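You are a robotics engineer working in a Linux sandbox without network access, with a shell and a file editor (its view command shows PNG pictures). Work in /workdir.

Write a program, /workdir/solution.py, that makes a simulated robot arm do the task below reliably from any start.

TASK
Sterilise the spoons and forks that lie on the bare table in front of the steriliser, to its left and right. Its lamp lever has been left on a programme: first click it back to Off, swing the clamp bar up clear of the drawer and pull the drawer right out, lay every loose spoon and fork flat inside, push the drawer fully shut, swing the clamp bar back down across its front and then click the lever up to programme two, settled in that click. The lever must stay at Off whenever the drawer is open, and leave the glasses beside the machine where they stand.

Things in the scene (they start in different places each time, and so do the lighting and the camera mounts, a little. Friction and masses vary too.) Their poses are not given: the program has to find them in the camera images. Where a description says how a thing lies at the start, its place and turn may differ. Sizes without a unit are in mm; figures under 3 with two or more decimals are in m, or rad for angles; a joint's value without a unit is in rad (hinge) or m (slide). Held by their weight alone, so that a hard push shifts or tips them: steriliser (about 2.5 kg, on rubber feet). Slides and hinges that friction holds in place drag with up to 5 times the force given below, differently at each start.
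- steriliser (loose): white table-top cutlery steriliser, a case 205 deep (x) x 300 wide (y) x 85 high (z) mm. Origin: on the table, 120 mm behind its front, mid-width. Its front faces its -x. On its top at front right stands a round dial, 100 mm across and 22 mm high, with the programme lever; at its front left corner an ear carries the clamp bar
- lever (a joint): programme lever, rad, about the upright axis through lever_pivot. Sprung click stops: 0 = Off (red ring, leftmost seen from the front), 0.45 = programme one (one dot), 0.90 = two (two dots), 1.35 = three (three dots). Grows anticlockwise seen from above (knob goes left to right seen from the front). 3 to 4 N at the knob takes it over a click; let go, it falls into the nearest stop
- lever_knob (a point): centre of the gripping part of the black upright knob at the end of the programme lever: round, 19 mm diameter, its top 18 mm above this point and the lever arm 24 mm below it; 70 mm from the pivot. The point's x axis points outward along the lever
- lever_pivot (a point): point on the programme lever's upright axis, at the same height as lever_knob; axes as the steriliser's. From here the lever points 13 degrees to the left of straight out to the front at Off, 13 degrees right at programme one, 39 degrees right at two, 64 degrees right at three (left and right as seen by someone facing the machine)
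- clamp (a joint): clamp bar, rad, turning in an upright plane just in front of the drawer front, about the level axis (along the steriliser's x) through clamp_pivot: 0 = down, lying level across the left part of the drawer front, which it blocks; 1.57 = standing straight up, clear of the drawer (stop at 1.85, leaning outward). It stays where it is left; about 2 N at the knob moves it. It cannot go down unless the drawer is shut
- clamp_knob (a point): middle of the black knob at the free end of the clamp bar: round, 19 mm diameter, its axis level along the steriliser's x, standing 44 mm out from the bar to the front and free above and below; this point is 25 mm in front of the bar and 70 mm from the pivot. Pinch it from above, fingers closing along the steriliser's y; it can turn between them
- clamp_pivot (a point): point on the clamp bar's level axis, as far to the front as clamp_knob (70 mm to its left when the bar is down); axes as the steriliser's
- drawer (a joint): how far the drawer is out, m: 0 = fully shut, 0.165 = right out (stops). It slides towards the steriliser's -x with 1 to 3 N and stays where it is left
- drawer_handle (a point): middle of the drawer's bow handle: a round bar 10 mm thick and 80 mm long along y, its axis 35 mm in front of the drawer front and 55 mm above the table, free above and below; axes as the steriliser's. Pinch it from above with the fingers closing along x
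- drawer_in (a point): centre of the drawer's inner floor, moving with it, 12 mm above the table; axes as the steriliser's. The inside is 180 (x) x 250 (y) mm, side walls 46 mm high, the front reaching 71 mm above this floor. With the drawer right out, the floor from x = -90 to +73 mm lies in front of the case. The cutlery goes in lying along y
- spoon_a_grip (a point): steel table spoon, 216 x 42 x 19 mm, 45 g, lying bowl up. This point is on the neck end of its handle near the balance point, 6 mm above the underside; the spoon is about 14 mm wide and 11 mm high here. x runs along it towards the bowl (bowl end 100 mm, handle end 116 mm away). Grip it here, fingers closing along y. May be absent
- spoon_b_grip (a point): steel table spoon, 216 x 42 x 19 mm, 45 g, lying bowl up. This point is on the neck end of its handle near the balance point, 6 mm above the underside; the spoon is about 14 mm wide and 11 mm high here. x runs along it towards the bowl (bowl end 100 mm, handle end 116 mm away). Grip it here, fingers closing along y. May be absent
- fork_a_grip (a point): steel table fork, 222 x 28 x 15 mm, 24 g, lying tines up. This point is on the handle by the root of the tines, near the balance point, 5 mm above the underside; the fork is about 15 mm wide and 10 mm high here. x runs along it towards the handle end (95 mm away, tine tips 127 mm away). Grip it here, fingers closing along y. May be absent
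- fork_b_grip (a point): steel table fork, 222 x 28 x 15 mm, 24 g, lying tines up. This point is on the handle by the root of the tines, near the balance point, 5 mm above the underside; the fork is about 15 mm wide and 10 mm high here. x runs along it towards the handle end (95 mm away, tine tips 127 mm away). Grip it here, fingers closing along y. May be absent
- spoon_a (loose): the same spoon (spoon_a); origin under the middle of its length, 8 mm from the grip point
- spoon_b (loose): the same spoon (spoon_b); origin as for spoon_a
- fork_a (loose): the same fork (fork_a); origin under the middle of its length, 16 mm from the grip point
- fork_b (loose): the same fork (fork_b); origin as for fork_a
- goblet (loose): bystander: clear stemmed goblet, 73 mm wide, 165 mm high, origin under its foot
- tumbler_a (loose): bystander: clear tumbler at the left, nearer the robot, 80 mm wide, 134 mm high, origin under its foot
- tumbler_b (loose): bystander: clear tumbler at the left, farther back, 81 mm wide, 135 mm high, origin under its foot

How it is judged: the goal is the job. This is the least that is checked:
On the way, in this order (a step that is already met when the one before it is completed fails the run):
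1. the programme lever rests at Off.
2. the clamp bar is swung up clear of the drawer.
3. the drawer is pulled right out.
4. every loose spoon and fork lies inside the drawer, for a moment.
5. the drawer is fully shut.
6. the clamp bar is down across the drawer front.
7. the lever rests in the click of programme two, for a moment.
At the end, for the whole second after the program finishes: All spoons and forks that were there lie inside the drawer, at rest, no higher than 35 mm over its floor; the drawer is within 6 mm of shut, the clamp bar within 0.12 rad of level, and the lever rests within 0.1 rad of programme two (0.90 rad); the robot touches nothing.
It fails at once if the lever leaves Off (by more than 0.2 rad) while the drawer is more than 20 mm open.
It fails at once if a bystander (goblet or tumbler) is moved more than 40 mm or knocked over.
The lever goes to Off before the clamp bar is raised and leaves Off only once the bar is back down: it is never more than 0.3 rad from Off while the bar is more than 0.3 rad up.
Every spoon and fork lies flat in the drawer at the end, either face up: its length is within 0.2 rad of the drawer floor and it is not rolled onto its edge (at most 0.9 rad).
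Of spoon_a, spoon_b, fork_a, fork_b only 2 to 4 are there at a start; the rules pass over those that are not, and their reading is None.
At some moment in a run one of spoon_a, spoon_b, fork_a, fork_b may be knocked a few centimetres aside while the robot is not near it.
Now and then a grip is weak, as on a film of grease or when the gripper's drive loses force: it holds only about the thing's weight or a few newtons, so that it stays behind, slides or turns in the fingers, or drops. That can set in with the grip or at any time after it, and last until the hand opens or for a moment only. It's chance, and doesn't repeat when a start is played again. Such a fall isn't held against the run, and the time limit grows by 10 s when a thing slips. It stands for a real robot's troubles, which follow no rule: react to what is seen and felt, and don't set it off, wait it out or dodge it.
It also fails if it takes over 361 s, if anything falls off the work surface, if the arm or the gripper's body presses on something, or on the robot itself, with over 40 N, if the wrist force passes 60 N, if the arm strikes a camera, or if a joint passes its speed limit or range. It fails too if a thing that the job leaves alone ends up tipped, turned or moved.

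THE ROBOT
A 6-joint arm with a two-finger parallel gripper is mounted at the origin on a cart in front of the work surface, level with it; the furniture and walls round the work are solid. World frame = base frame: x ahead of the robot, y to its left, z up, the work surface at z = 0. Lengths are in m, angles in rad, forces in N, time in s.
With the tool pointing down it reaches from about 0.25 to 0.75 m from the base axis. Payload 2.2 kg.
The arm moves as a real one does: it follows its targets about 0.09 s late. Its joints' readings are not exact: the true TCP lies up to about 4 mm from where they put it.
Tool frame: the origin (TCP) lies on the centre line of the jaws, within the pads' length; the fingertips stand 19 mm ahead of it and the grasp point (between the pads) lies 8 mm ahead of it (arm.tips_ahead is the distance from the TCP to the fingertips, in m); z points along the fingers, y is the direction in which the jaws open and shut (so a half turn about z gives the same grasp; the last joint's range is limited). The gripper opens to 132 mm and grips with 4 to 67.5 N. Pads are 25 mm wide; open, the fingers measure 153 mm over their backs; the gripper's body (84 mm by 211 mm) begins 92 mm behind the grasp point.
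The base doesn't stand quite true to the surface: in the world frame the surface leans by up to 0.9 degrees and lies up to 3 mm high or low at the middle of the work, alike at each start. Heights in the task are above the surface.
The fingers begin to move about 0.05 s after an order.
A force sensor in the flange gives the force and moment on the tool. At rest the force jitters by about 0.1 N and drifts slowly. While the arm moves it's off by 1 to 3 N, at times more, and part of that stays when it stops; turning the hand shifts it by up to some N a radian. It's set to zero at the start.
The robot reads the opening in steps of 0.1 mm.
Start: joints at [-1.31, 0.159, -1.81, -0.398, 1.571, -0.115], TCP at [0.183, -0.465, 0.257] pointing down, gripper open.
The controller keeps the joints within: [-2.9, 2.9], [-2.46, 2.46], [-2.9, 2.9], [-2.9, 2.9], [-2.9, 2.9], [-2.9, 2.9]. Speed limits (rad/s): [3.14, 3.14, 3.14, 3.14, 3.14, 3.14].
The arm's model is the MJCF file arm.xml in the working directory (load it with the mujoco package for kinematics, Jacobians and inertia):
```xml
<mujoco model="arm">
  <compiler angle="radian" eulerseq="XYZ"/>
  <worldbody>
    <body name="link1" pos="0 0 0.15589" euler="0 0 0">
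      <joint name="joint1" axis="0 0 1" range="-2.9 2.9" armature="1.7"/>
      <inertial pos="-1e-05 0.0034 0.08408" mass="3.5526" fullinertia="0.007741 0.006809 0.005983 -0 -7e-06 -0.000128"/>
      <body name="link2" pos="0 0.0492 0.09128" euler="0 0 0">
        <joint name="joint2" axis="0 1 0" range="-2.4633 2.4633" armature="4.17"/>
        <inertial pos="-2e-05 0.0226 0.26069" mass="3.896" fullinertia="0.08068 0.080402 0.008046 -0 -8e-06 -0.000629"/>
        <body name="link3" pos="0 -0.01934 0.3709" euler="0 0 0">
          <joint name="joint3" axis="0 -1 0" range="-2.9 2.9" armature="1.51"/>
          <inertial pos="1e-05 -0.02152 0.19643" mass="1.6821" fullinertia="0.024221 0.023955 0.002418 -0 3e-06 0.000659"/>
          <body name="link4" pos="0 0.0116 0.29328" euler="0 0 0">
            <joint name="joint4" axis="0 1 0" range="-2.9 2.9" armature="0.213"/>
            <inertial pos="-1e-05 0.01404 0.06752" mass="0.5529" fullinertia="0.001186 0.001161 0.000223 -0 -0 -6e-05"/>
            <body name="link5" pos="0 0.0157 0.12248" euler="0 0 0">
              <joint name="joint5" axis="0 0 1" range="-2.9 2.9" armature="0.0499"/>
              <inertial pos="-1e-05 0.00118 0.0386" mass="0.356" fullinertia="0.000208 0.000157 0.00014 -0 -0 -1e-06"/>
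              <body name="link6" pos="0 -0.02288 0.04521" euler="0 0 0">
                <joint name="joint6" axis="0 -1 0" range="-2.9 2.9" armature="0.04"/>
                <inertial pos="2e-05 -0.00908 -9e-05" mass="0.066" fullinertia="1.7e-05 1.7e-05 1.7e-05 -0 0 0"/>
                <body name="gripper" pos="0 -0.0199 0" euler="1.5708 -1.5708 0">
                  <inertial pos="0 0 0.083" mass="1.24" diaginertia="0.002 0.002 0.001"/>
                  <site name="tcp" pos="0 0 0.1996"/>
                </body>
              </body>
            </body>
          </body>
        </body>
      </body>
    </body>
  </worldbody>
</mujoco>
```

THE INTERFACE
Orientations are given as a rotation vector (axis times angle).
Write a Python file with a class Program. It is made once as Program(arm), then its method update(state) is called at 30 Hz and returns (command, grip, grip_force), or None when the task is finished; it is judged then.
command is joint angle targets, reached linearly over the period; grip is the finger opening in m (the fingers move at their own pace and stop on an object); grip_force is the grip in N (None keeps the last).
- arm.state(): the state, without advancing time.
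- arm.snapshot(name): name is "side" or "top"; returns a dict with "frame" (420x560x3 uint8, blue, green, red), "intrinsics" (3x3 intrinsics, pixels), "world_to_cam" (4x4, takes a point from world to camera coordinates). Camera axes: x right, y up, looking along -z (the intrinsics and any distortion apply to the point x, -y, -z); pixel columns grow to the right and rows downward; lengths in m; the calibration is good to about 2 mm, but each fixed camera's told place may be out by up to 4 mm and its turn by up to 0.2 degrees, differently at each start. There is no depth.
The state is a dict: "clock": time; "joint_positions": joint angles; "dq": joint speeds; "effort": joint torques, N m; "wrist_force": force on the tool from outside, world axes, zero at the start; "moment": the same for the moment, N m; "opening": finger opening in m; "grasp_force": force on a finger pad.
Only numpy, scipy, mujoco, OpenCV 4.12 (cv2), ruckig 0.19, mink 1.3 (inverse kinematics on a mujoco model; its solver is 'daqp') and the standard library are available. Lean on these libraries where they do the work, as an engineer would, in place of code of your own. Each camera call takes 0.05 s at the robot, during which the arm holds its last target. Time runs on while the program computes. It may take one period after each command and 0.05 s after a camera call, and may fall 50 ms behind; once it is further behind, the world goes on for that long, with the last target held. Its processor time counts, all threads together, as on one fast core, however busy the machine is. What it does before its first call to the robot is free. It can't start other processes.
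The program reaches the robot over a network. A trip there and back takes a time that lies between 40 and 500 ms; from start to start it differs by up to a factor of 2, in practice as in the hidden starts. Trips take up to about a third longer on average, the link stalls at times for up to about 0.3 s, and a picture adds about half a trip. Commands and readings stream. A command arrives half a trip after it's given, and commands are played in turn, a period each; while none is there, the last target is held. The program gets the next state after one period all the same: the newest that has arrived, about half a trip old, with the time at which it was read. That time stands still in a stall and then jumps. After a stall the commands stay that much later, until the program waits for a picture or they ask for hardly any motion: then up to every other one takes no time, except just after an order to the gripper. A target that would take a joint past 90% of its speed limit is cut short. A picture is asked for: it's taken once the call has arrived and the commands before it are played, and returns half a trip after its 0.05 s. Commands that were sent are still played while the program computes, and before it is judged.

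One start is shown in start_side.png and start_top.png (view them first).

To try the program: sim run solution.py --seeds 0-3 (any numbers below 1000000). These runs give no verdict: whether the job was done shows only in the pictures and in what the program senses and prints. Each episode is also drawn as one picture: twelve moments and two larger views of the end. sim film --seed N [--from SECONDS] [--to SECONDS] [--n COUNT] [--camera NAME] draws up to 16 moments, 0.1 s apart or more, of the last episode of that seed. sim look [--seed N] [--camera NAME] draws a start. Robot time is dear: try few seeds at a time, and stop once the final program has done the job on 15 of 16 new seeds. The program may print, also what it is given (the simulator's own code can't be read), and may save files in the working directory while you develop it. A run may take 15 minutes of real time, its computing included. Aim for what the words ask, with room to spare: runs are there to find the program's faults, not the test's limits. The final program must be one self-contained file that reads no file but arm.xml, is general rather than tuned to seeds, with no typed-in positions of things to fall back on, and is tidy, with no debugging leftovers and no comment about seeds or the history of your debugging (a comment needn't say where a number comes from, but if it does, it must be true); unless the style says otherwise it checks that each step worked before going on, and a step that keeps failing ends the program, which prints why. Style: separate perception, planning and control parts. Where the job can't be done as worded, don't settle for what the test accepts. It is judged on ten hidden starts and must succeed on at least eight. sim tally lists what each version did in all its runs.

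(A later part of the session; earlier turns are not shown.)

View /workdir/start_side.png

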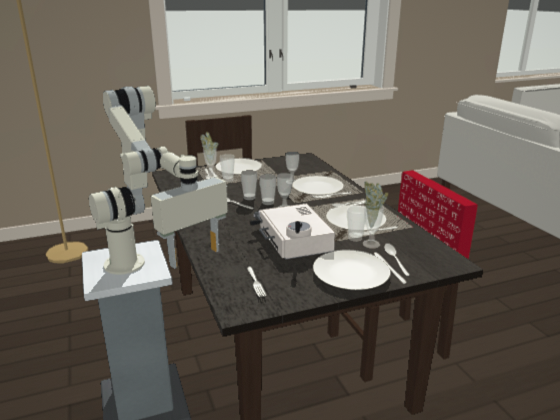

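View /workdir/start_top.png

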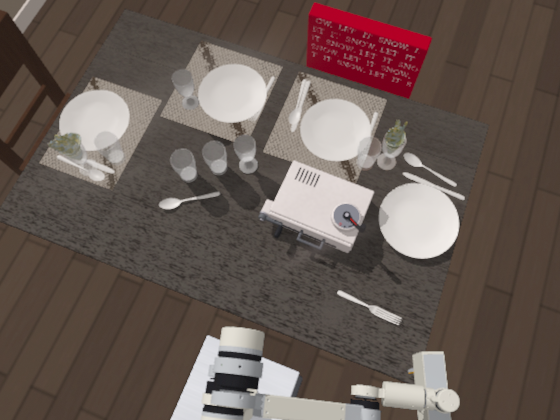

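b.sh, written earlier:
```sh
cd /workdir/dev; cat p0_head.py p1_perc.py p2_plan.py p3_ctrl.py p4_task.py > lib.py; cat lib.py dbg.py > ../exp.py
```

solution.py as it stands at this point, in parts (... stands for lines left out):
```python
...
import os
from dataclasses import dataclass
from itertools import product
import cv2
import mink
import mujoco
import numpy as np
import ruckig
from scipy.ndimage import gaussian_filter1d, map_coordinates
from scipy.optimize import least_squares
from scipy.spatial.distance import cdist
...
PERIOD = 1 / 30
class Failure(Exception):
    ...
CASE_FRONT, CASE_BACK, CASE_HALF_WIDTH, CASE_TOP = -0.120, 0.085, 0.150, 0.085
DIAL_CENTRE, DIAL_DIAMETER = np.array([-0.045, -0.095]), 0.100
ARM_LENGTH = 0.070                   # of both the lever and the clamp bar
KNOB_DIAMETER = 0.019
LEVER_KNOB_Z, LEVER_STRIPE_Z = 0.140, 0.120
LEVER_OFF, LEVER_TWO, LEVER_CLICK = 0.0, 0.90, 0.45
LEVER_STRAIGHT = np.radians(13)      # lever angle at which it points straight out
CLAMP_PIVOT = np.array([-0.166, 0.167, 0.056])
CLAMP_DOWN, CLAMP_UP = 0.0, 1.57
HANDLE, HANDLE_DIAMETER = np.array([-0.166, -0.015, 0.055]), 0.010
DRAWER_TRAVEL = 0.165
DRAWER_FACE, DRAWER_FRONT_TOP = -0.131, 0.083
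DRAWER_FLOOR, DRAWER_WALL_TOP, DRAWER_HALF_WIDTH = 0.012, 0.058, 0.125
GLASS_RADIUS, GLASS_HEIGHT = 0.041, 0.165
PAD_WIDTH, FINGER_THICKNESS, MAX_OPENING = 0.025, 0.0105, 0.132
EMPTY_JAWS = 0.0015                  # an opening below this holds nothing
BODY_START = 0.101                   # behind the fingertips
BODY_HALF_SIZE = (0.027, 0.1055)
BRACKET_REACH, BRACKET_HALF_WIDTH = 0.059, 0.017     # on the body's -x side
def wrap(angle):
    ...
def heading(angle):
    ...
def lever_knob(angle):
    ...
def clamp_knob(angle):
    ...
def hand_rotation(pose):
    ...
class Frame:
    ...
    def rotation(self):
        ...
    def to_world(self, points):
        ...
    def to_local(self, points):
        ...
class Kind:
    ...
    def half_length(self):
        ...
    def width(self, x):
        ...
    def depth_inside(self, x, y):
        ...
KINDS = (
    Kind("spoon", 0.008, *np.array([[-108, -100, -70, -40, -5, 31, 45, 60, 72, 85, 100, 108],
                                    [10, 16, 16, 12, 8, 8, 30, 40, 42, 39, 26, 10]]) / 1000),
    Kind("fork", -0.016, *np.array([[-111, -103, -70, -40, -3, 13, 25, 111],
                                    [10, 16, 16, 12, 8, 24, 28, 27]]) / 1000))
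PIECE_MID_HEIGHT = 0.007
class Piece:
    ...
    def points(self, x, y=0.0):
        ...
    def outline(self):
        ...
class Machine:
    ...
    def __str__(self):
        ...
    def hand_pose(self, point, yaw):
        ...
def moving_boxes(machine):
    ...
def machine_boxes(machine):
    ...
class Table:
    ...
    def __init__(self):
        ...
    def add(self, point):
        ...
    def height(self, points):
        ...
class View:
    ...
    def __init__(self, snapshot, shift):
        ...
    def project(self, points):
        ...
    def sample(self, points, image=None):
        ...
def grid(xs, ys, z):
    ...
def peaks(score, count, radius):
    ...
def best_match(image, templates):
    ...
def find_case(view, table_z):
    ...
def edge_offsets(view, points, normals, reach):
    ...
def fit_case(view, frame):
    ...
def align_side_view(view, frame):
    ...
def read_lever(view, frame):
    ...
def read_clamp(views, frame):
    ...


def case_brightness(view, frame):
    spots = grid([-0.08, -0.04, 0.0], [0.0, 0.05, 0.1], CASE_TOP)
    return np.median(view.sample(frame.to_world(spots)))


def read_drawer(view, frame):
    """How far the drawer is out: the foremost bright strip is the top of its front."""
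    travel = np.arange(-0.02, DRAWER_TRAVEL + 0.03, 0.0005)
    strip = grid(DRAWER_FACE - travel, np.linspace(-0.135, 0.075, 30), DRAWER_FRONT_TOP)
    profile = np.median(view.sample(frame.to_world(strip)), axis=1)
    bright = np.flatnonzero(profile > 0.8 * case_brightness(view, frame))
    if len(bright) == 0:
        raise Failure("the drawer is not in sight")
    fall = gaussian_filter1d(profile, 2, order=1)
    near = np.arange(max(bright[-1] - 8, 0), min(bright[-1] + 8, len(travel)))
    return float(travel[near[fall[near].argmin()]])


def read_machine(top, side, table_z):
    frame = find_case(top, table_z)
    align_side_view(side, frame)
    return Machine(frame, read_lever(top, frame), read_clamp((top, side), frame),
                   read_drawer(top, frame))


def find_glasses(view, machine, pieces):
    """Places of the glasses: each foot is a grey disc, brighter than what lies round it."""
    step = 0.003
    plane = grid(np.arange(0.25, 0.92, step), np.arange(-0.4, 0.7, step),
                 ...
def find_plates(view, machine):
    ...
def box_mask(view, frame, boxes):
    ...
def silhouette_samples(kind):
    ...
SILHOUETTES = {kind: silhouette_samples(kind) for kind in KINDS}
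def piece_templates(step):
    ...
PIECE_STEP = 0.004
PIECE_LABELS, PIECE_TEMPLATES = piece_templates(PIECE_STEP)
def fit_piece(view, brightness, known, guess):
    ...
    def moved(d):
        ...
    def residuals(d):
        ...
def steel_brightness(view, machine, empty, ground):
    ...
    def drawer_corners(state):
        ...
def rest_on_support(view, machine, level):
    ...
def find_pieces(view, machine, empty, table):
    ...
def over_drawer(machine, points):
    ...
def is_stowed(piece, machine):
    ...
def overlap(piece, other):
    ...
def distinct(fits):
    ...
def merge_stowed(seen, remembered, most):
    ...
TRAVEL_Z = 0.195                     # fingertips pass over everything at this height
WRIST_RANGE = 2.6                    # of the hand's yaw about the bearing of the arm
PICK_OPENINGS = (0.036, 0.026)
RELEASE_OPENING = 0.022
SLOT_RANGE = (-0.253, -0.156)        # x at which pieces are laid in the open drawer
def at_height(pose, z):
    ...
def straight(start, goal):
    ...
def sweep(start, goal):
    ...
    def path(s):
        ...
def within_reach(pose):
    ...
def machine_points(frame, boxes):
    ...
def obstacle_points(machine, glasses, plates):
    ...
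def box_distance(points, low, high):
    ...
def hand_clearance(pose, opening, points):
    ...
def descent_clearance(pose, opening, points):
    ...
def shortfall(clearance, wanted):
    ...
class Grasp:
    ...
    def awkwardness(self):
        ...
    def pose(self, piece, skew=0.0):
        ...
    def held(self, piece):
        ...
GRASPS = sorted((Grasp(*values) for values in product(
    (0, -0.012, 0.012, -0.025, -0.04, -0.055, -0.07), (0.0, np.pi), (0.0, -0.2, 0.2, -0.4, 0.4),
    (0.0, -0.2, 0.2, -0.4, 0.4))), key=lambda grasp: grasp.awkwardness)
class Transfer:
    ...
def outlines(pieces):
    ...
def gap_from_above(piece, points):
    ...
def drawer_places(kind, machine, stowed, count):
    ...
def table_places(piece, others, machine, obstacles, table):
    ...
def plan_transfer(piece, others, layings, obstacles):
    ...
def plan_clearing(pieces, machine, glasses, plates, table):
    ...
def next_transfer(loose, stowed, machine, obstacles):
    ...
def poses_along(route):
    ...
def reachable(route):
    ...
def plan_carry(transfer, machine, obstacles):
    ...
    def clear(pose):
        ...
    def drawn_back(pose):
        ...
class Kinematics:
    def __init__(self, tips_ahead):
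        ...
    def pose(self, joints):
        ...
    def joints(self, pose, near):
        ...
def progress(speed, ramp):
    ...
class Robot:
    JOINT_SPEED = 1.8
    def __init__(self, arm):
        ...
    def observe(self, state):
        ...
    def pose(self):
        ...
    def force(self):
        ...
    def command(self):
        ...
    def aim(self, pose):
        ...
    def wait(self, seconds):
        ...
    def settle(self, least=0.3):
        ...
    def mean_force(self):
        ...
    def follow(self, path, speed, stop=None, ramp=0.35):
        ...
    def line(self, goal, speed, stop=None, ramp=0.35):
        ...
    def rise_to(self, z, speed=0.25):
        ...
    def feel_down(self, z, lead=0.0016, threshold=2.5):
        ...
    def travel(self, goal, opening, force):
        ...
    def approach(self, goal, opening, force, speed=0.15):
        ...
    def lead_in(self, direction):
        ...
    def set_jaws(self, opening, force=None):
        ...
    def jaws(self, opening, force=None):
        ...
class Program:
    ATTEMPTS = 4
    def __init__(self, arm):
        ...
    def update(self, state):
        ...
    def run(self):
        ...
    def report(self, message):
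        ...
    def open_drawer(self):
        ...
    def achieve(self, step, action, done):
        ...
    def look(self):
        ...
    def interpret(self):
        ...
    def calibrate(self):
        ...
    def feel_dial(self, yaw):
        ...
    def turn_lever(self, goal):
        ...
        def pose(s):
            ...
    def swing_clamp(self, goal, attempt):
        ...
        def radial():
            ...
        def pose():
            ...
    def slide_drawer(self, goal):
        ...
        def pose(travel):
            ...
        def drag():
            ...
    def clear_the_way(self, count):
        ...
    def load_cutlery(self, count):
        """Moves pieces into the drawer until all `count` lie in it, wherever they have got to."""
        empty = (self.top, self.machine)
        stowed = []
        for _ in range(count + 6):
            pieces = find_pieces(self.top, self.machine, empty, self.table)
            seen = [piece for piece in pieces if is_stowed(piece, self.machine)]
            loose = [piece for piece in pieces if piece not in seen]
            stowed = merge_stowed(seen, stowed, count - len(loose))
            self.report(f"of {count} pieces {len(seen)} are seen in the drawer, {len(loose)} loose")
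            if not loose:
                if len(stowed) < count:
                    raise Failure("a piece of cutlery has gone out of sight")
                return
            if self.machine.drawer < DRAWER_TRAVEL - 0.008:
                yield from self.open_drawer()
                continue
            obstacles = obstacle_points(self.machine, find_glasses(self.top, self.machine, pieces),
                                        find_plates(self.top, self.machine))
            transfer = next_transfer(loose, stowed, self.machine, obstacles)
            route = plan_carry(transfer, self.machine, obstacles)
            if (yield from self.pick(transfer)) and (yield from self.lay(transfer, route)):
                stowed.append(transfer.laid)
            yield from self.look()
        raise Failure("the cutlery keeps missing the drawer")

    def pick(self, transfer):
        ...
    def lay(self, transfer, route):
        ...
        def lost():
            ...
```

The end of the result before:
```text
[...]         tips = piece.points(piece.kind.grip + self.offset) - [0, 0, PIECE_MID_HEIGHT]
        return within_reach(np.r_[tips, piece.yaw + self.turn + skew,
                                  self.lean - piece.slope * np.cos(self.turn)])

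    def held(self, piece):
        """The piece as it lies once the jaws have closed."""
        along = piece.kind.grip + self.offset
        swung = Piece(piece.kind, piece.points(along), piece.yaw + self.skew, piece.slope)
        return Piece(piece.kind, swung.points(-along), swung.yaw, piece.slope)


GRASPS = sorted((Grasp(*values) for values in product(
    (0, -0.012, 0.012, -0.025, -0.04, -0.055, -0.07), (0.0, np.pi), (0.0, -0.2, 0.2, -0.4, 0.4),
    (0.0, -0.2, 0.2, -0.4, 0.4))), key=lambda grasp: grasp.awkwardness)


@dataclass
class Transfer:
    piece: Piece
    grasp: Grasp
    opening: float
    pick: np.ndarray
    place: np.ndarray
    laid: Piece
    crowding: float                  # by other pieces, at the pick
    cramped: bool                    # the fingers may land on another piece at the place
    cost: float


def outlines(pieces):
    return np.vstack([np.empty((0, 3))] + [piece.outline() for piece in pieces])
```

```bash
cd /workdir/dev; cat > td.py <<'E'
from lib import *
import pickle
def rd(view, frame, ys=np.linspace(-0.14, 0.075, 36)):
    travel = np.arange(-0.02, DRAWER_TRAVEL + 0.03, 0.0005)

    def band(dx, z):
        return np.log(view.sample(frame.to_world(grid(DRAWER_FACE + dx - travel, ys, z))) + 1)

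    top, face, table = band(0.005, DRAWER_FRONT_TOP), band(0, 0.062), band(-0.008, 0.0)
    score = np.minimum(np.clip((top - face) / 0.12, 0, 1), np.clip((face - table) / 0.35, 0, 1)).mean(axis=1)
    fall = -gaussian_filter1d(np.exp(band(0, DRAWER_FRONT_TOP)).mean(axis=1), 2, order=1)
    k=gaussian_filter1d(score,3).argmax();near=np.arange(max(k-8,0),min(k+9,len(travel)))
    far=abs(np.arange(len(travel))-k)>20
    return travel[near[fall[near].argmax()]],score[k],score[far].max()
R=[]
for i in range(36):
    d=pickle.load(open(f's{i}.pkl','rb'));top=View(d['top'],np.zeros(3));f=find_case(top,0.);R.append((read_drawer(top,f),*rd(top,f)))
for n in range(7):
  for pics,sh,cz,pl,t in pickle.load(open(f'r{n}.pkl','rb'))[1][4:]:
    top=View(pics[0],sh);f=find_case(top,cz);R.append((read_drawer(top,f),*rd(top,f)))
    if n==2: print(np.round(R[-1],3),np.round(rd(top,f,np.linspace(-.14,-.09,10)),3))
R=np.array(R);print(abs(R[:,0]-R[:,1]).max(),R[:,2].min(),R[:,3].max(),(R[:,2]-R[:,3]).min())
F=pickle.load(open('r5.pkl','rb'))[2];print([(round(f[0],1),f[1].round(1)) for f in F[::4] if 146<f[0]<159 and np.linalg.norm(f[1])>7])
E
python td.py
```

```text
[0.001 0.001 0.987 0.771] [0.001 1.    0.818]
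[0.001 0.001 0.99  0.746] [0.001 1.    0.786]
[0.166 0.165 0.979 0.328] [0.164 0.99  0.895]
[0.166 0.165 0.978 0.33 ] [0.164 0.992 0.896]
[0.166 0.165 0.978 0.32 ] [0.164 0.993 0.894]
[0.001 0.001 0.985 0.738] [0.001 1.    0.77 ]
[0.001 0.001 0.984 0.758] [0.001 1.    0.771]
[0.001 0.001 0.984 0.872] [0.001 1.    0.771]
0.016500000000000015 0.915787398815155 1.0 -0.06966888904571533
[(155.9, array([-2.6,  3.8,  9.5])), (156.0, array([-3.5,  4.7, 12.6]))]
```

```bash
cd /workdir/dev; python - <<'E'
s=open('td.py').read()
s=s.replace("score = np.minimum(np.clip((top - face) / 0.12, 0, 1), np.clip((face - table) / 0.35, 0, 1)).mean(axis=1)","score = (np.exp(top)/200*np.clip(np.minimum((top - face) / 0.12, (face - table) / 0.35), 0, 1)).mean(axis=1)")
s=s[:s.index("F=pickle")]+"print(R[np.argsort(R[:,2]-R[:,3])[:5]].round(3))"
open('td.py','w').write(s)
E
python td.py
```

```text
[1.000e-03 1.000e-03 1.043e+00 8.240e-01] [1.000e-03 1.047e+00 7.170e-01]
[1.000e-03 1.000e-03 1.048e+00 7.980e-01] [1.000e-03 1.049e+00 7.720e-01]
[0.166 0.165 0.931 0.245] [-0.014  0.924  0.673]
[0.166 0.165 0.936 0.246] [-0.014  0.927  0.675]
[0.166 0.165 0.938 0.277] [-0.014  0.928  0.681]
[1.000e-03 1.000e-03 1.049e+00 7.940e-01] [1.000e-03 1.055e+00 7.200e-01]
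[1.000e-03 1.000e-03 1.046e+00 8.150e-01] [1.000e-03 1.054e+00 7.540e-01]
[1.000e-03 1.000e-03 1.045e+00 9.390e-01] [1.000e-03 1.054e+00 7.530e-01]
0.016500000000000015 0.9308295845985413 1.1224699020385742 -0.04863011837005615
[[ 1.000e-03  1.000e-03  9.900e-01  1.038e+00]
 [-1.000e-03 -1.000e-03  1.054e+00  1.075e+00]
 [ 1.000e-03 -1.600e-02  9.350e-01  9.540e-01]
 [ 1.000e-03 -1.600e-02  9.840e-01  1.002e+00]
 [-0.000e+00 -1.600e-02  1.101e+00  1.117e+00]]
```

```bash
cd /workdir/dev; python - <<'E'
s=open('td.py').read()
s=s.replace("np.exp(top)/200*","").replace("k=gaussian_filter1d(score,3).argmax();","k=np.flatnonzero(score>0.8*score.max())[-1];").replace("max(k-8,0),min(k+9,","max(k-12,0),min(k+3,").replace("far=abs(np.arange(len(travel))-k)>20","far=(np.arange(len(travel))-k)>10").replace("score[k],","score.max(),")
open('td.py','w').write(s)
E
python td.py
```

```text
[0.001 0.002 1.    0.346] [0.015 1.    0.381]
[0.001 0.002 1.    0.427] [0.001 1.    0.786]
[0.166 0.166 0.986 0.253] [0.176 0.995 0.26 ]
[0.166 0.166 0.985 0.252] [0.176 0.992 0.244]
[0.166 0.166 0.986 0.253] [0.176 0.995 0.275]
[0.001 0.002 0.999 0.375] [0.001 1.    0.77 ]
[0.001 0.002 1.    0.373] [0.001 1.    0.771]
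[0.001 0.002 1.    0.373] [0.001 1.    0.771]
0.0030000000000000027 0.9737076163291931 0.7918521165847778 0.20814788341522217
[[ 0.    -0.002  1.     0.792]
 [ 0.001 -0.002  0.998  0.639]
 [ 0.     0.     0.987  0.614]
 [ 0.001 -0.001  0.997  0.612]
 [ 0.     0.     1.     0.613]]
```

```bash
cd /workdir/dev; cp lib.py libold.py; python - <<'E'
s=open('p1_perc.py').read()
a=s.index("def read_drawer");b=s.index("def read_machine")
s=s[:a]+'''def read_drawer(view, frame):
    """How far the drawer is out: its front is the foremost white strip above a grey face."""
    travel = np.arange(-0.02, DRAWER_TRAVEL + 0.03, 0.0005)

    def band(ahead, z):
        xs, ys = DRAWER_FACE - ahead - travel, np.linspace(-0.14, 0.075, 36)
        return view.sample(frame.to_world(grid(xs, ys, z)))

    top, face, table = band(0.0, DRAWER_FRONT_TOP), band(-0.003, 0.062), band(0.01, 0.0)
    lit = np.percentile(top, 85, axis=1) > 0.85 * case_brightness(view, frame)
    found = np.flatnonzero(lit & (np.median(face / (table + 1), axis=1) > 1.25))
    if len(found) == 0:
        raise Failure("the drawer is not in sight")
    near = np.arange(max(found[-1] - 8, 0), min(found[-1] + 9, len(travel)))
    slope = gaussian_filter1d(top.mean(axis=1), 2, order=1)
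    return float(travel[near[slope[near].argmin()]])


'''+s[b:]
open('p1_perc.py','w').write(s)
s=open('p4_task.py').read()
s=s.replace('''            self.report(f"of {count} pieces {len(seen)} are seen in the drawer, {len(loose)} loose")''','''            self.report(f"of {count} pieces, {len(seen)} seen in the drawer, {len(loose)} loose")''')
open('p4_task.py','w').write(s)
E
sh b.sh; cat > td.py <<'E'
from lib import *
import pickle,libold
R=[]
for i in range(36):
    d=pickle.load(open(f's{i}.pkl','rb'));top=View(d['top'],np.zeros(3));f=find_case(top,0.);R.append((read_drawer(top,f),libold.read_drawer(top,f)))
for n in range(7):
  for pics,sh,cz,pl,t in pickle.load(open(f'r{n}.pkl','rb'))[1][4:]:
    top=View(pics[0],sh);f=find_case(top,cz);R.append((read_drawer(top,f),libold.read_drawer(top,f)))
R=np.array(R);print(len(R),abs(R[:,0]-R[:,1]).max(),R[R[:,0]<.1,0].max(),R[R[:,0]>.1,0].min())
k=Kinematics(.019);q=np.array([0,.6,-1,0,1.57,0.])
for p in ([.72,-.15,.195,.3,0],[.72,-.15,.09,1.8,0],[.28,0,.04,-1.57,0]): print(k.joints(np.array(p),q).round(2))
E
python td.py; awk 'length>100{print FILENAME": "FNR}' ../solution.py; sed -n '/^class Program/,$p' ../solution.py
```

```text
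102 0.0005000000000000004 0.0015000000000000187 0.16200000000000017
../solution.py: 1178
class Program:
    ATTEMPTS = 4

    def __init__(self, arm):
        self.arm = arm
        self.robot = Robot(arm)
        self.lookout = self.robot.target.copy()    # the start pose hides none of the work
        self.table = Table()
        self.shift = np.zeros(3)
        self.case_z = 0.0
        self.pictures = self.top = self.machine = None
        self.missed = False                        # the last pinch closed on nothing
        self.steps = self.run()

    def update(self, state):
        self.robot.observe(state)
        try:
            return next(self.steps, None)
        except Failure as failure:
            self.report(f"stopped: {failure}")
            return None

    def run(self):
        yield from self.look()
        yield from self.calibrate()
        clamp_rest = self.machine.clamp
        count = len(find_pieces(self.top, self.machine, (self.top, self.machine), self.table))
        if count == 0:
            raise Failure("there is no loose cutlery in sight")
        yield from self.achieve("turn the lever to Off", lambda _: self.turn_lever(LEVER_OFF),
                                lambda m: abs(m.lever - LEVER_OFF) < 0.12)
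        yield from self.clear_the_way(count)
        yield from self.achieve("raise the clamp bar", lambda n: self.swing_clamp(CLAMP_UP, n),
                                lambda m: m.clamp > CLAMP_UP - 0.15)
        yield from self.open_drawer()
        yield from self.load_cutlery(count)
        yield from self.achieve("shut the drawer", lambda _: self.slide_drawer(0.0),
                                lambda m: m.drawer < 0.003)
        yield from self.achieve("lower the clamp bar", lambda n: self.swing_clamp(CLAMP_DOWN, n),
                                lambda m: m.clamp < clamp_rest + 0.06)
        yield from self.achieve("select programme two", lambda _: self.turn_lever(LEVER_TWO),
                                lambda m: abs(m.lever - LEVER_TWO) < 0.08)
        self.report("finished")

    def report(self, message):
        print(f"{self.robot.state['clock']:5.1f} s  {message}")

    def open_drawer(self):
        yield from self.achieve("open the drawer", lambda _: self.slide_drawer(DRAWER_TRAVEL),
                                lambda m: m.drawer > DRAWER_TRAVEL - 0.004)

    def achieve(self, step, action, done):
        """Repeats an action until the cameras show that it has worked."""
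        for attempt in range(self.ATTEMPTS):
            yield from action(attempt)
            yield from self.look()
            worked = done(self.machine)
            self.report(f"{step}: {'done' if worked else 'fell short'} ({self.machine})")
            if worked:
                return
        raise Failure(f"could not {step} in {self.ATTEMPTS} attempts")

    def look(self):
        """Takes the arm out of the way and reads the steriliser."""
        yield from self.robot.travel(self.lookout, 0.04, 20.0)
        self.pictures = [self.arm.snapshot(name) for name in ("top", "side")]
        self.interpret()

    def interpret(self):
        self.top, side = (View(picture, self.shift) for picture in self.pictures)
        self.machine = read_machine(self.top, side, self.case_z)

    # ---- calibration by touch ----

    def calibrate(self):
        """Ties the camera to the arm: feels the top of the case, then the sides of the dial."""
        robot = self.robot
        spot = self.machine.hand_pose([-0.07, 0.03, CASE_TOP + 0.012], 0.0)
        yield from robot.approach(spot, 0.02, 20.0)
        top = yield from robot.feel_down(CASE_TOP - 0.02)
        if top is None:
            raise Failure("the top of the steriliser is not where the camera shows it")
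        self.case_z = top - CASE_TOP
        self.table.add(np.r_[spot[:2], self.case_z])
        self.interpret()
        for side in (-1, 1):
            yaw = self.machine.lever - LEVER_STRAIGHT + side * np.pi / 4
            for _ in range(self.ATTEMPTS):
                offset = yield from self.feel_dial(yaw)
                if offset is not None:
                    break
            else:
                raise Failure("the fingers cannot feel the dial")
            self.shift = self.shift + offset
            self.interpret()
        felt = self.machine.frame.to_world([*DIAL_CENTRE, 0.0])
        yield from self.look()                       # feeling may have nudged the case
        self.shift = self.shift + felt - self.machine.frame.to_world([*DIAL_CENTRE, 0.0])
        self.interpret()

    def feel_dial(self, yaw):
        """Closes the jaws lightly on the dial; returns its offset along them, or None."""
        robot = self.robot
        pose = self.machine.hand_pose([*DIAL_CENTRE, CASE_TOP + 0.009], yaw)
        across = heading(pose[3] + np.pi / 2)
        yield from robot.approach(at_height(pose, pose[2] + 0.018), MAX_OPENING, 4.0)
        yield from robot.settle(0.2)
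        rest = robot.force
        if (yield from robot.line(pose, 0.02, lambda: robot.force[2] - rest[2] > 8, ramp=0.15)):
            yield from robot.rise_to(TRAVEL_Z)
            raise Failure("the fingers do not pass the dial")
        yield from robot.settle()
        rest = yield from robot.mean_force()
        for opening in np.arange(MAX_OPENING, DIAL_DIAMETER - 0.005, -0.0015):
            robot.set_jaws(opening)
            yield robot.command()
        opening = yield from robot.jaws(DIAL_DIAMETER - 0.008)
        push = ((yield from robot.mean_force()) - rest) @ across
        slack = max(opening + 0.001 - DIAL_DIAMETER, 0.0)
        offset = (robot.pose - pose)[:3] @ across + np.sign(push) * slack / 2
        yield from robot.jaws(MAX_OPENING)
        if opening < DIAL_DIAMETER - 0.005 or (slack > 0.002 and abs(push) < 2.5):
            return None
        return offset * across

    # ---- the steriliser's controls ----

    def turn_lever(self, goal):
        """Leads the knob round between the fingers, loosely so that it can fall into its click."""
        robot, machine = self.robot, self.machine
        start = machine.lever

        def pose(s):
            angle = start + s * (goal - start)
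            return machine.hand_pose(lever_knob(angle) - [0, 0, 0.009], angle - LEVER_STRAIGHT)

        yield from robot.approach(pose(0), 0.044, 20.0)
        yield from robot.jaws(KNOB_DIAMETER + 0.003)
        yield from robot.follow(pose, 0.05)
        yield from robot.settle()
        yield from robot.jaws(0.044)

    def swing_clamp(self, goal, attempt):
        """Swings the bar, giving way to any force that is not along the knob's arc.

        The steriliser slides under little more than the bar's drag, so the pinch is light,
        and the hand follows the knob as it rolls along the pad. High on the arc one finger
        pushes alone.
        """
        robot, machine = self.robot, self.machine
        angle = float(np.clip(machine.clamp, CLAMP_DOWN, CLAMP_UP))
        raising = goal > CLAMP_DOWN
        sense, end = (1, goal + 0.08) if raising else (-1, goal - 0.14)
        depth = 0.027 if raising else 0.020          # of the knob between the pads
        give = np.zeros(2)                           # along the knob's axis, and along the bar

        def radial():
            return (clamp_knob(angle) - CLAMP_PIVOT) / ARM_LENGTH

        def pose():
            return machine.hand_pose(clamp_knob(angle) + [give[0], 0, -depth] + give[1] * radial(), 0)

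        yield from robot.approach(pose(), 0.044, 8.0 + 5.0 * attempt)
        yield from robot.lead_in(sense * 0.002 * np.array([0, 1, 1 if angle < 1 else 0]))
        rest = yield from robot.mean_force()
        held = yield from robot.jaws(0.012)
        step = 0.015 * PERIOD / ARM_LENGTH
        while sense * (end - angle) > 0 and robot.state["opening"] > 0.014:
            pinching = angle < 1.0
            robot.set_jaws(0.012 if pinching else held + 0.0015)
            force = (robot.force - rest) @ machine.frame.rotation
            if not raising and angle < 0.1 and force[2] > 16:
                break
            give = np.clip(give + 0.0004 * PERIOD * np.array([force[0], force @ radial()]),
                           [-0.006, -0.012], [0.006, 0.012])
            angle += sense * step
            depth += (1 if pinching and not raising else -1) * KNOB_DIAMETER / 2 * step
            robot.aim(pose())
            yield from robot.wait(PERIOD)
        yield from robot.settle()
        yield from robot.jaws(0.044)

    def slide_drawer(self, goal):
        """Moves the drawer against one of its stops, the handle loose between the fingers."""
        robot, machine = self.robot, self.machine
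        sense = 1 if goal > 0 else -1
        forward = -sense * heading(machine.frame.yaw)

        def pose(travel):
            return machine.hand_pose(HANDLE + [-travel, 0.015, -0.013], -np.pi / 2)

        yield from robot.approach(pose(machine.drawer), 0.028, 30.0, speed=0.12)
        yield from robot.lead_in(0.002 * forward)
        rest = yield from robot.mean_force()
        yield from robot.jaws(HANDLE_DIAMETER + 0.001)

        def drag():
            return (rest - robot.force) @ forward

        jammed = False
        if sense * (goal - machine.drawer) > 0.008:
            jammed = yield from robot.line(pose(goal - sense * 0.006), 0.06, lambda: drag() > 22)
        if not jammed:
            limit = max(drag(), 3.0) + 8
            yield from robot.line(
                pose(goal + sense * 0.010), 0.005, ramp=0.1,
                stop=lambda: (robot.pose - pose(goal))[:3] @ forward > 0 or drag() > limit)
        yield from robot.line(robot.target - np.r_[0.003 * forward, 0, 0], 0.03, ramp=0.1)
        yield from robot.jaws(0.026)

    # ---- the cutlery ----

    def clear_the_way(self, count):
        """Moves aside any piece that will be hard to reach once the machine is open."""
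        for _ in range(count + 1):
            pieces = find_pieces(self.top, self.machine, (self.top, self.machine), self.table)
            plan = plan_clearing(pieces, self.machine, find_glasses(self.top, self.machine, pieces),
                                 find_plates(self.top, self.machine), self.table)
            if plan is None:
                return
            transfer, route = plan
            self.report(f"moving a {transfer.piece.kind.name} clear of the bar and the drawer")
            if (yield from self.pick(transfer)):
                yield from self.lay(transfer, route)
            yield from self.look()

    def load_cutlery(self, count):
        """Moves pieces into the drawer until all `count` lie in it, wherever they have got to."""
        empty = (self.top, self.machine)
        stowed = []
        for _ in range(count + 6):
            pieces = find_pieces(self.top, self.machine, empty, self.table)
            seen = [piece for piece in pieces if is_stowed(piece, self.machine)]
            loose = [piece for piece in pieces if piece not in seen]
            stowed = merge_stowed(seen, stowed, count - len(loose))
            self.report(f"of {count} pieces, {len(seen)} seen in the drawer, {len(loose)} loose")
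            if not loose:
                if len(stowed) < count:
                    raise Failure("a piece of cutlery has gone out of sight")
                return
            if self.machine.drawer < DRAWER_TRAVEL - 0.008:
                yield from self.open_drawer()
                continue
            obstacles = obstacle_points(self.machine, find_glasses(self.top, self.machine, pieces),
                                        find_plates(self.top, self.machine))
            transfer = next_transfer(loose, stowed, self.machine, obstacles)
            route = plan_carry(transfer, self.machine, obstacles)
            if (yield from self.pick(transfer)) and (yield from self.lay(transfer, route)):
                stowed.append(transfer.laid)
            yield from self.look()
        raise Failure("the cutlery keeps missing the drawer")

    def pick(self, transfer):
        """Feels for the surface either side of the piece, then pinches it just above that."""
        robot = self.robot
        corner = PAD_WIDTH / 2 * abs(np.sin(transfer.pick[4]))
        expected = transfer.pick[2] + corner
        doubtful = transfer.crowding > 2 or abs(transfer.piece.slope) > 0.02
        above = at_height(transfer.pick, expected + (0.024 if doubtful else 0.013))
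        yield from robot.approach(above, transfer.opening, 30.0, speed=0.25)
        contact = yield from robot.feel_down(expected - (0.06 if self.missed else 0.02))
        if contact is not None:
            if contact > expected + 0.007:
                self.report("a finger came down on something beside the piece")
                return False
            if transfer.pick[2] < self.table.height(transfer.pick) + 0.002:
                self.table.add(np.r_[transfer.pick[:2], contact - corner])
            yield from robot.settle(0.2)
            yield from robot.line(at_height(transfer.pick, contact + 0.0012), 0.01, ramp=0.1)
            yield from robot.settle()
        held = yield from robot.jaws(0.0)
        self.missed = held < EMPTY_JAWS
        if self.missed:
            self.report(f"the jaws closed without the {transfer.piece.kind.name}")
            yield from robot.jaws(0.02)
        return not self.missed

    def lay(self, transfer, route):
        """Carries the piece over and sets it down; False if it fell short of the drawer."""
        robot = self.robot
        floor = transfer.place[2] + PAD_WIDTH / 2 * abs(np.sin(transfer.place[4]))

        def lost():
            return robot.state["opening"] < EMPTY_JAWS

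        for pose in route:
            if (yield from robot.line(pose, 0.25, lost)):
                self.report(f"the {transfer.piece.kind.name} slipped out of the fingers")
                return over_drawer(self.machine, robot.pose[:3])
        yield from robot.settle(0.2)
        rest = robot.force
        above = at_height(transfer.place, floor + (0.024 if transfer.cramped else 0.01))
        blocked = yield from robot.line(above, 0.08, lambda: robot.force[2] - rest[2] > 12)
        if not blocked:
            yield from robot.feel_down(floor - 0.008, threshold=4.0)
        yield from robot.jaws(RELEASE_OPENING)
        return True
Traceback (most recent call last):
  File "/workdir/dev/td.py", line 10, in <module>
    k=Kinematics(.019);q=np.array([0,.6,-1,0,1.57,0.])
  File "/workdir/dev/lib.py", line 842, in __init__
    model = mujoco.MjModel.from_xml_path(path if os.path.exists(path) else "arm.xml")
ValueError: ParseXML: Error opening file 'arm.xml'
```

```bash
cd /workdir/dev; python - <<'E'
s=open('p4_task.py').read()
s=s.replace('''            return machine.hand_pose(clamp_knob(angle) + [give[0], 0, -depth] + give[1] * radial(), 0)''','''            tips = clamp_knob(angle) + [give[0], 0.0, -depth] + give[1] * radial()
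            return machine.hand_pose(tips, 0.0)''').replace("(1, goal + 0.08)","(1, goal + 0.05)")
s=s.replace('''        blocked = yield from robot.line(above, 0.08, lambda: robot.force[2] - rest[2] > 12)
        if not blocked:
            yield from robot.feel_down(floor - 0.008, threshold=4.0)
''','''        if not (yield from robot.line(above, 0.08, lambda: lost() or robot.force[2] > rest[2] + 12)):
            yield from robot.feel_down(floor - 0.008, threshold=4.0)
''').replace("robot.force[2] > rest[2] + 12)):","pressed())):").replace('''        above = at_height(transfer.place, floor + (0.024''','''
        def pressed():
            return robot.force[2] - rest[2] > 12

        above = at_height(transfer.place, floor + (0.024''')
s=s.replace('''        yield from robot.jaws(RELEASE_OPENING)
        return True''','''        if lost():
            self.report(f"the {transfer.piece.kind.name} slipped out as it was lowered")
        else:
            yield from robot.jaws(RELEASE_OPENING)
        return True''')
open('p4_task.py','w').write(s)
E
sh b.sh; cd ..; awk 'length>100{print FILENAME": "FNR}' solution.py; python - <<'E'
from solution import *
k=Kinematics(.019);q=np.array([0,.6,-1,0,1.57,0.])
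for p in ([.72,-.15,.195,.3,0],[.72,-.15,.09,1.8,0],[.28,0,.04,-1.57,0]): print(k.joints(np.array(p),q).round(2))
E
time sim run solution.py --seeds 100-103
```

```text
[-0.28  0.84 -0.87 -0.14  1.57 -0.58]
[-0.28  0.93 -1.06 -0.41  1.57 -2.08]
[-0.21  0.37 -2.87 -1.66  1.57  1.36]
seed 100: ran (204.87 s, 5.8 s of it while the program computed)
  peaks (forces smoothed over 0.04 s; joint_speed as a share of its limit): {'wrist_N': 23.33, 'joint_speed': 0.57}
  printed:
     36.8 s  turn the lever to Off: done (lever -0.03, clamp -0.05, drawer 0.000, case at 0.683 0.095 turned -0.110)
     56.7 s  raise the clamp bar: done (lever -0.03, clamp 1.56, drawer 0.000, case at 0.683 0.095 turned -0.110)
     71.9 s  open the drawer: done (lever -0.03, clamp 1.56, drawer 0.165, case at 0.683 0.095 turned -0.110)
     71.9 s  of 3 pieces, 0 seen in the drawer, 3 loose
     82.5 s  the spoon slipped out of the fingers
     85.6 s  of 3 pieces, 0 seen in the drawer, 3 loose
    110.1 s  of 3 pieces, 1 seen in the drawer, 2 loose
    132.6 s  of 3 pieces, 2 seen in the drawer, 1 loose
    157.9 s  of 3 pieces, 3 seen in the drawer, 0 loose
    174.2 s  shut the drawer: done (lever -0.03, clamp 1.56, drawer 0.000, case at 0.683 0.095 turned -0.110)
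    192.9 s  lower the clamp bar: done (lever -0.03, clamp -0.05, drawer 0.000, case at 0.683 0.095 turned -0.110)
    203.1 s  select programme two: done (lever 0.88, clamp -0.05, drawer 0.000, case at 0.683 0.095 turned -0.110)
    203.1 s  finished
seed 101: ran (214.3 s, 5.77 s of it while the program computed)
  peaks (forces smoothed over 0.04 s; joint_speed as a share of its limit): {'wrist_N': 24.54, 'joint_speed': 0.57}
  printed:
     38.1 s  turn the lever to Off: done (lever -0.05, clamp -0.06, drawer 0.000, case at 0.701 0.092 turned -0.049)
     57.5 s  raise the clamp bar: done (lever -0.05, clamp 1.55, drawer 0.000, case at 0.701 0.092 turned -0.048)
     73.3 s  open the drawer: done (lever -0.05, clamp 1.55, drawer 0.165, case at 0.701 0.092 turned -0.048)
     73.3 s  of 4 pieces, 0 seen in the drawer, 4 loose
     95.0 s  of 4 pieces, 1 seen in the drawer, 3 loose
    118.8 s  of 4 pieces, 2 seen in the drawer, 2 loose
    143.3 s  of 4 pieces, 3 seen in the drawer, 1 loose
    166.9 s  of 4 pieces, 4 seen in the drawer, 0 loose
    183.2 s  shut the drawer: done (lever -0.03, clamp 1.53, drawer 0.000, case at 0.702 0.093 turned -0.054)
    202.5 s  lower the clamp bar: done (lever -0.03, clamp -0.07, drawer 0.000, case at 0.702 0.093 turned -0.053)
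    212.4 s  select programme two: done (lever 0.90, clamp -0.07, drawer 0.000, case at 0.702 0.093 turned -0.053)
    212.4 s  finished
seed 102: ran (201.92 s, 6.65 s of it while the program computed)
  peaks (forces smoothed over 0.04 s; joint_speed as a share of its limit): {'wrist_N': 25.4, 'joint_speed': 0.57}
  printed:
     35.4 s  turn the lever to Off: done (lever 0.01, clamp -0.05, drawer 0.001, case at 0.646 0.018 turned 0.080)
     35.4 s  moving a spoon clear of the bar and the drawer
     77.5 s  raise the clamp bar: done (lever 0.02, clamp 1.50, drawer 0.001, case at 0.646 0.020 turned 0.068)
     92.4 s  open the drawer: done (lever 0.02, clamp 1.50, drawer 0.165, case at 0.646 0.020 turned 0.068)
     92.4 s  of 2 pieces, 0 seen in the drawer, 2 loose
    115.7 s  of 2 pieces, 1 seen in the drawer, 1 loose
    127.6 s  the spoon slipped out of the fingers
    131.9 s  of 2 pieces, 1 seen in the drawer, 1 loose
    155.8 s  of 2 pieces, 2 seen in the drawer, 0 loose
    171.0 s  shut the drawer: done (lever 0.01, clamp 1.51, drawer 0.001, case at 0.647 0.020 turned 0.069)
    190.9 s  lower the clamp bar: done (lever 0.01, clamp -0.05, drawer 0.001, case at 0.647 0.019 turned 0.075)
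    200.2 s  select programme two: done (lever 0.90, clamp -0.05, drawer 0.001, case at 0.647 0.019 turned 0.075)
    200.2 s  finished
seed 103: ran (215.09 s, 6.84 s of it while the program computed)
  peaks (forces smoothed over 0.04 s; joint_speed as a share of its limit): {'wrist_N': 28.81, 'joint_speed': 0.58}
  printed:
     37.6 s  turn the lever to Off: done (lever -0.01, clamp -0.01, drawer 0.001, case at 0.728 0.014 turned 0.020)
     57.2 s  raise the clamp bar: done (lever -0.01, clamp 1.57, drawer 0.001, case at 0.728 0.014 turned 0.019)
     72.9 s  open the drawer: done (lever -0.01, clamp 1.57, drawer 0.164, case at 0.728 0.014 turned 0.019)
     72.9 s  of 4 pieces, 0 seen in the drawer, 4 loose
     95.1 s  of 4 pieces, 1 seen in the drawer, 3 loose
    121.7 s  of 4 pieces, 2 seen in the drawer, 2 loose
    144.9 s  of 4 pieces, 3 seen in the drawer, 1 loose
    167.7 s  of 4 pieces, 4 seen in the drawer, 0 loose
    184.5 s  shut the drawer: done (lever -0.01, clamp 1.57, drawer 0.001, case at 0.728 0.014 turned 0.019)
    203.2 s  lower the clamp bar: done (lever -0.01, clamp -0.03, drawer 0.001, case at 0.728 0.014 turned 0.020)
    213.1 s  select programme two: done (lever 0.91, clamp -0.03, drawer 0.000, case at 0.728 0.014 turned 0.020)
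    213.1 s  finished
seed 100 drawn, picture: /workdir/pics/film_51_100.png
seed 101 drawn, picture: /workdir/pics/film_51_101.png
seed 102 drawn, picture: /workdir/pics/film_51_102.png
seed 103 drawn, picture: /workdir/pics/film_51_103.png
4 run

real	19m47.662s
user	0m0.077s
sys	0m0.018s
```

```bash
cd /workdir; sim film --seed 101 --from 166 --to 166.1 --n 1 --camera top; sim film --seed 103 --from 167 --to 167.1 --n 1 --camera top;  sim film --seed 102 --from 87 --to 88 --n 1 --camera side; sim film --seed 102 --from 124 --to 130 --n 6 --camera top; ls -t pics | head -5
```

View /workdir/pics/film_51_102.png

```text
picture: /workdir/pics/part_2_101.png
picture: /workdir/pics/part_3_103.png
picture: /workdir/pics/part_4_102.png
picture: /workdir/pics/part_5_102.png
part_5_102.png
part_4_102.png
part_3_103.png
part_2_101.png
film_51_103.png
```

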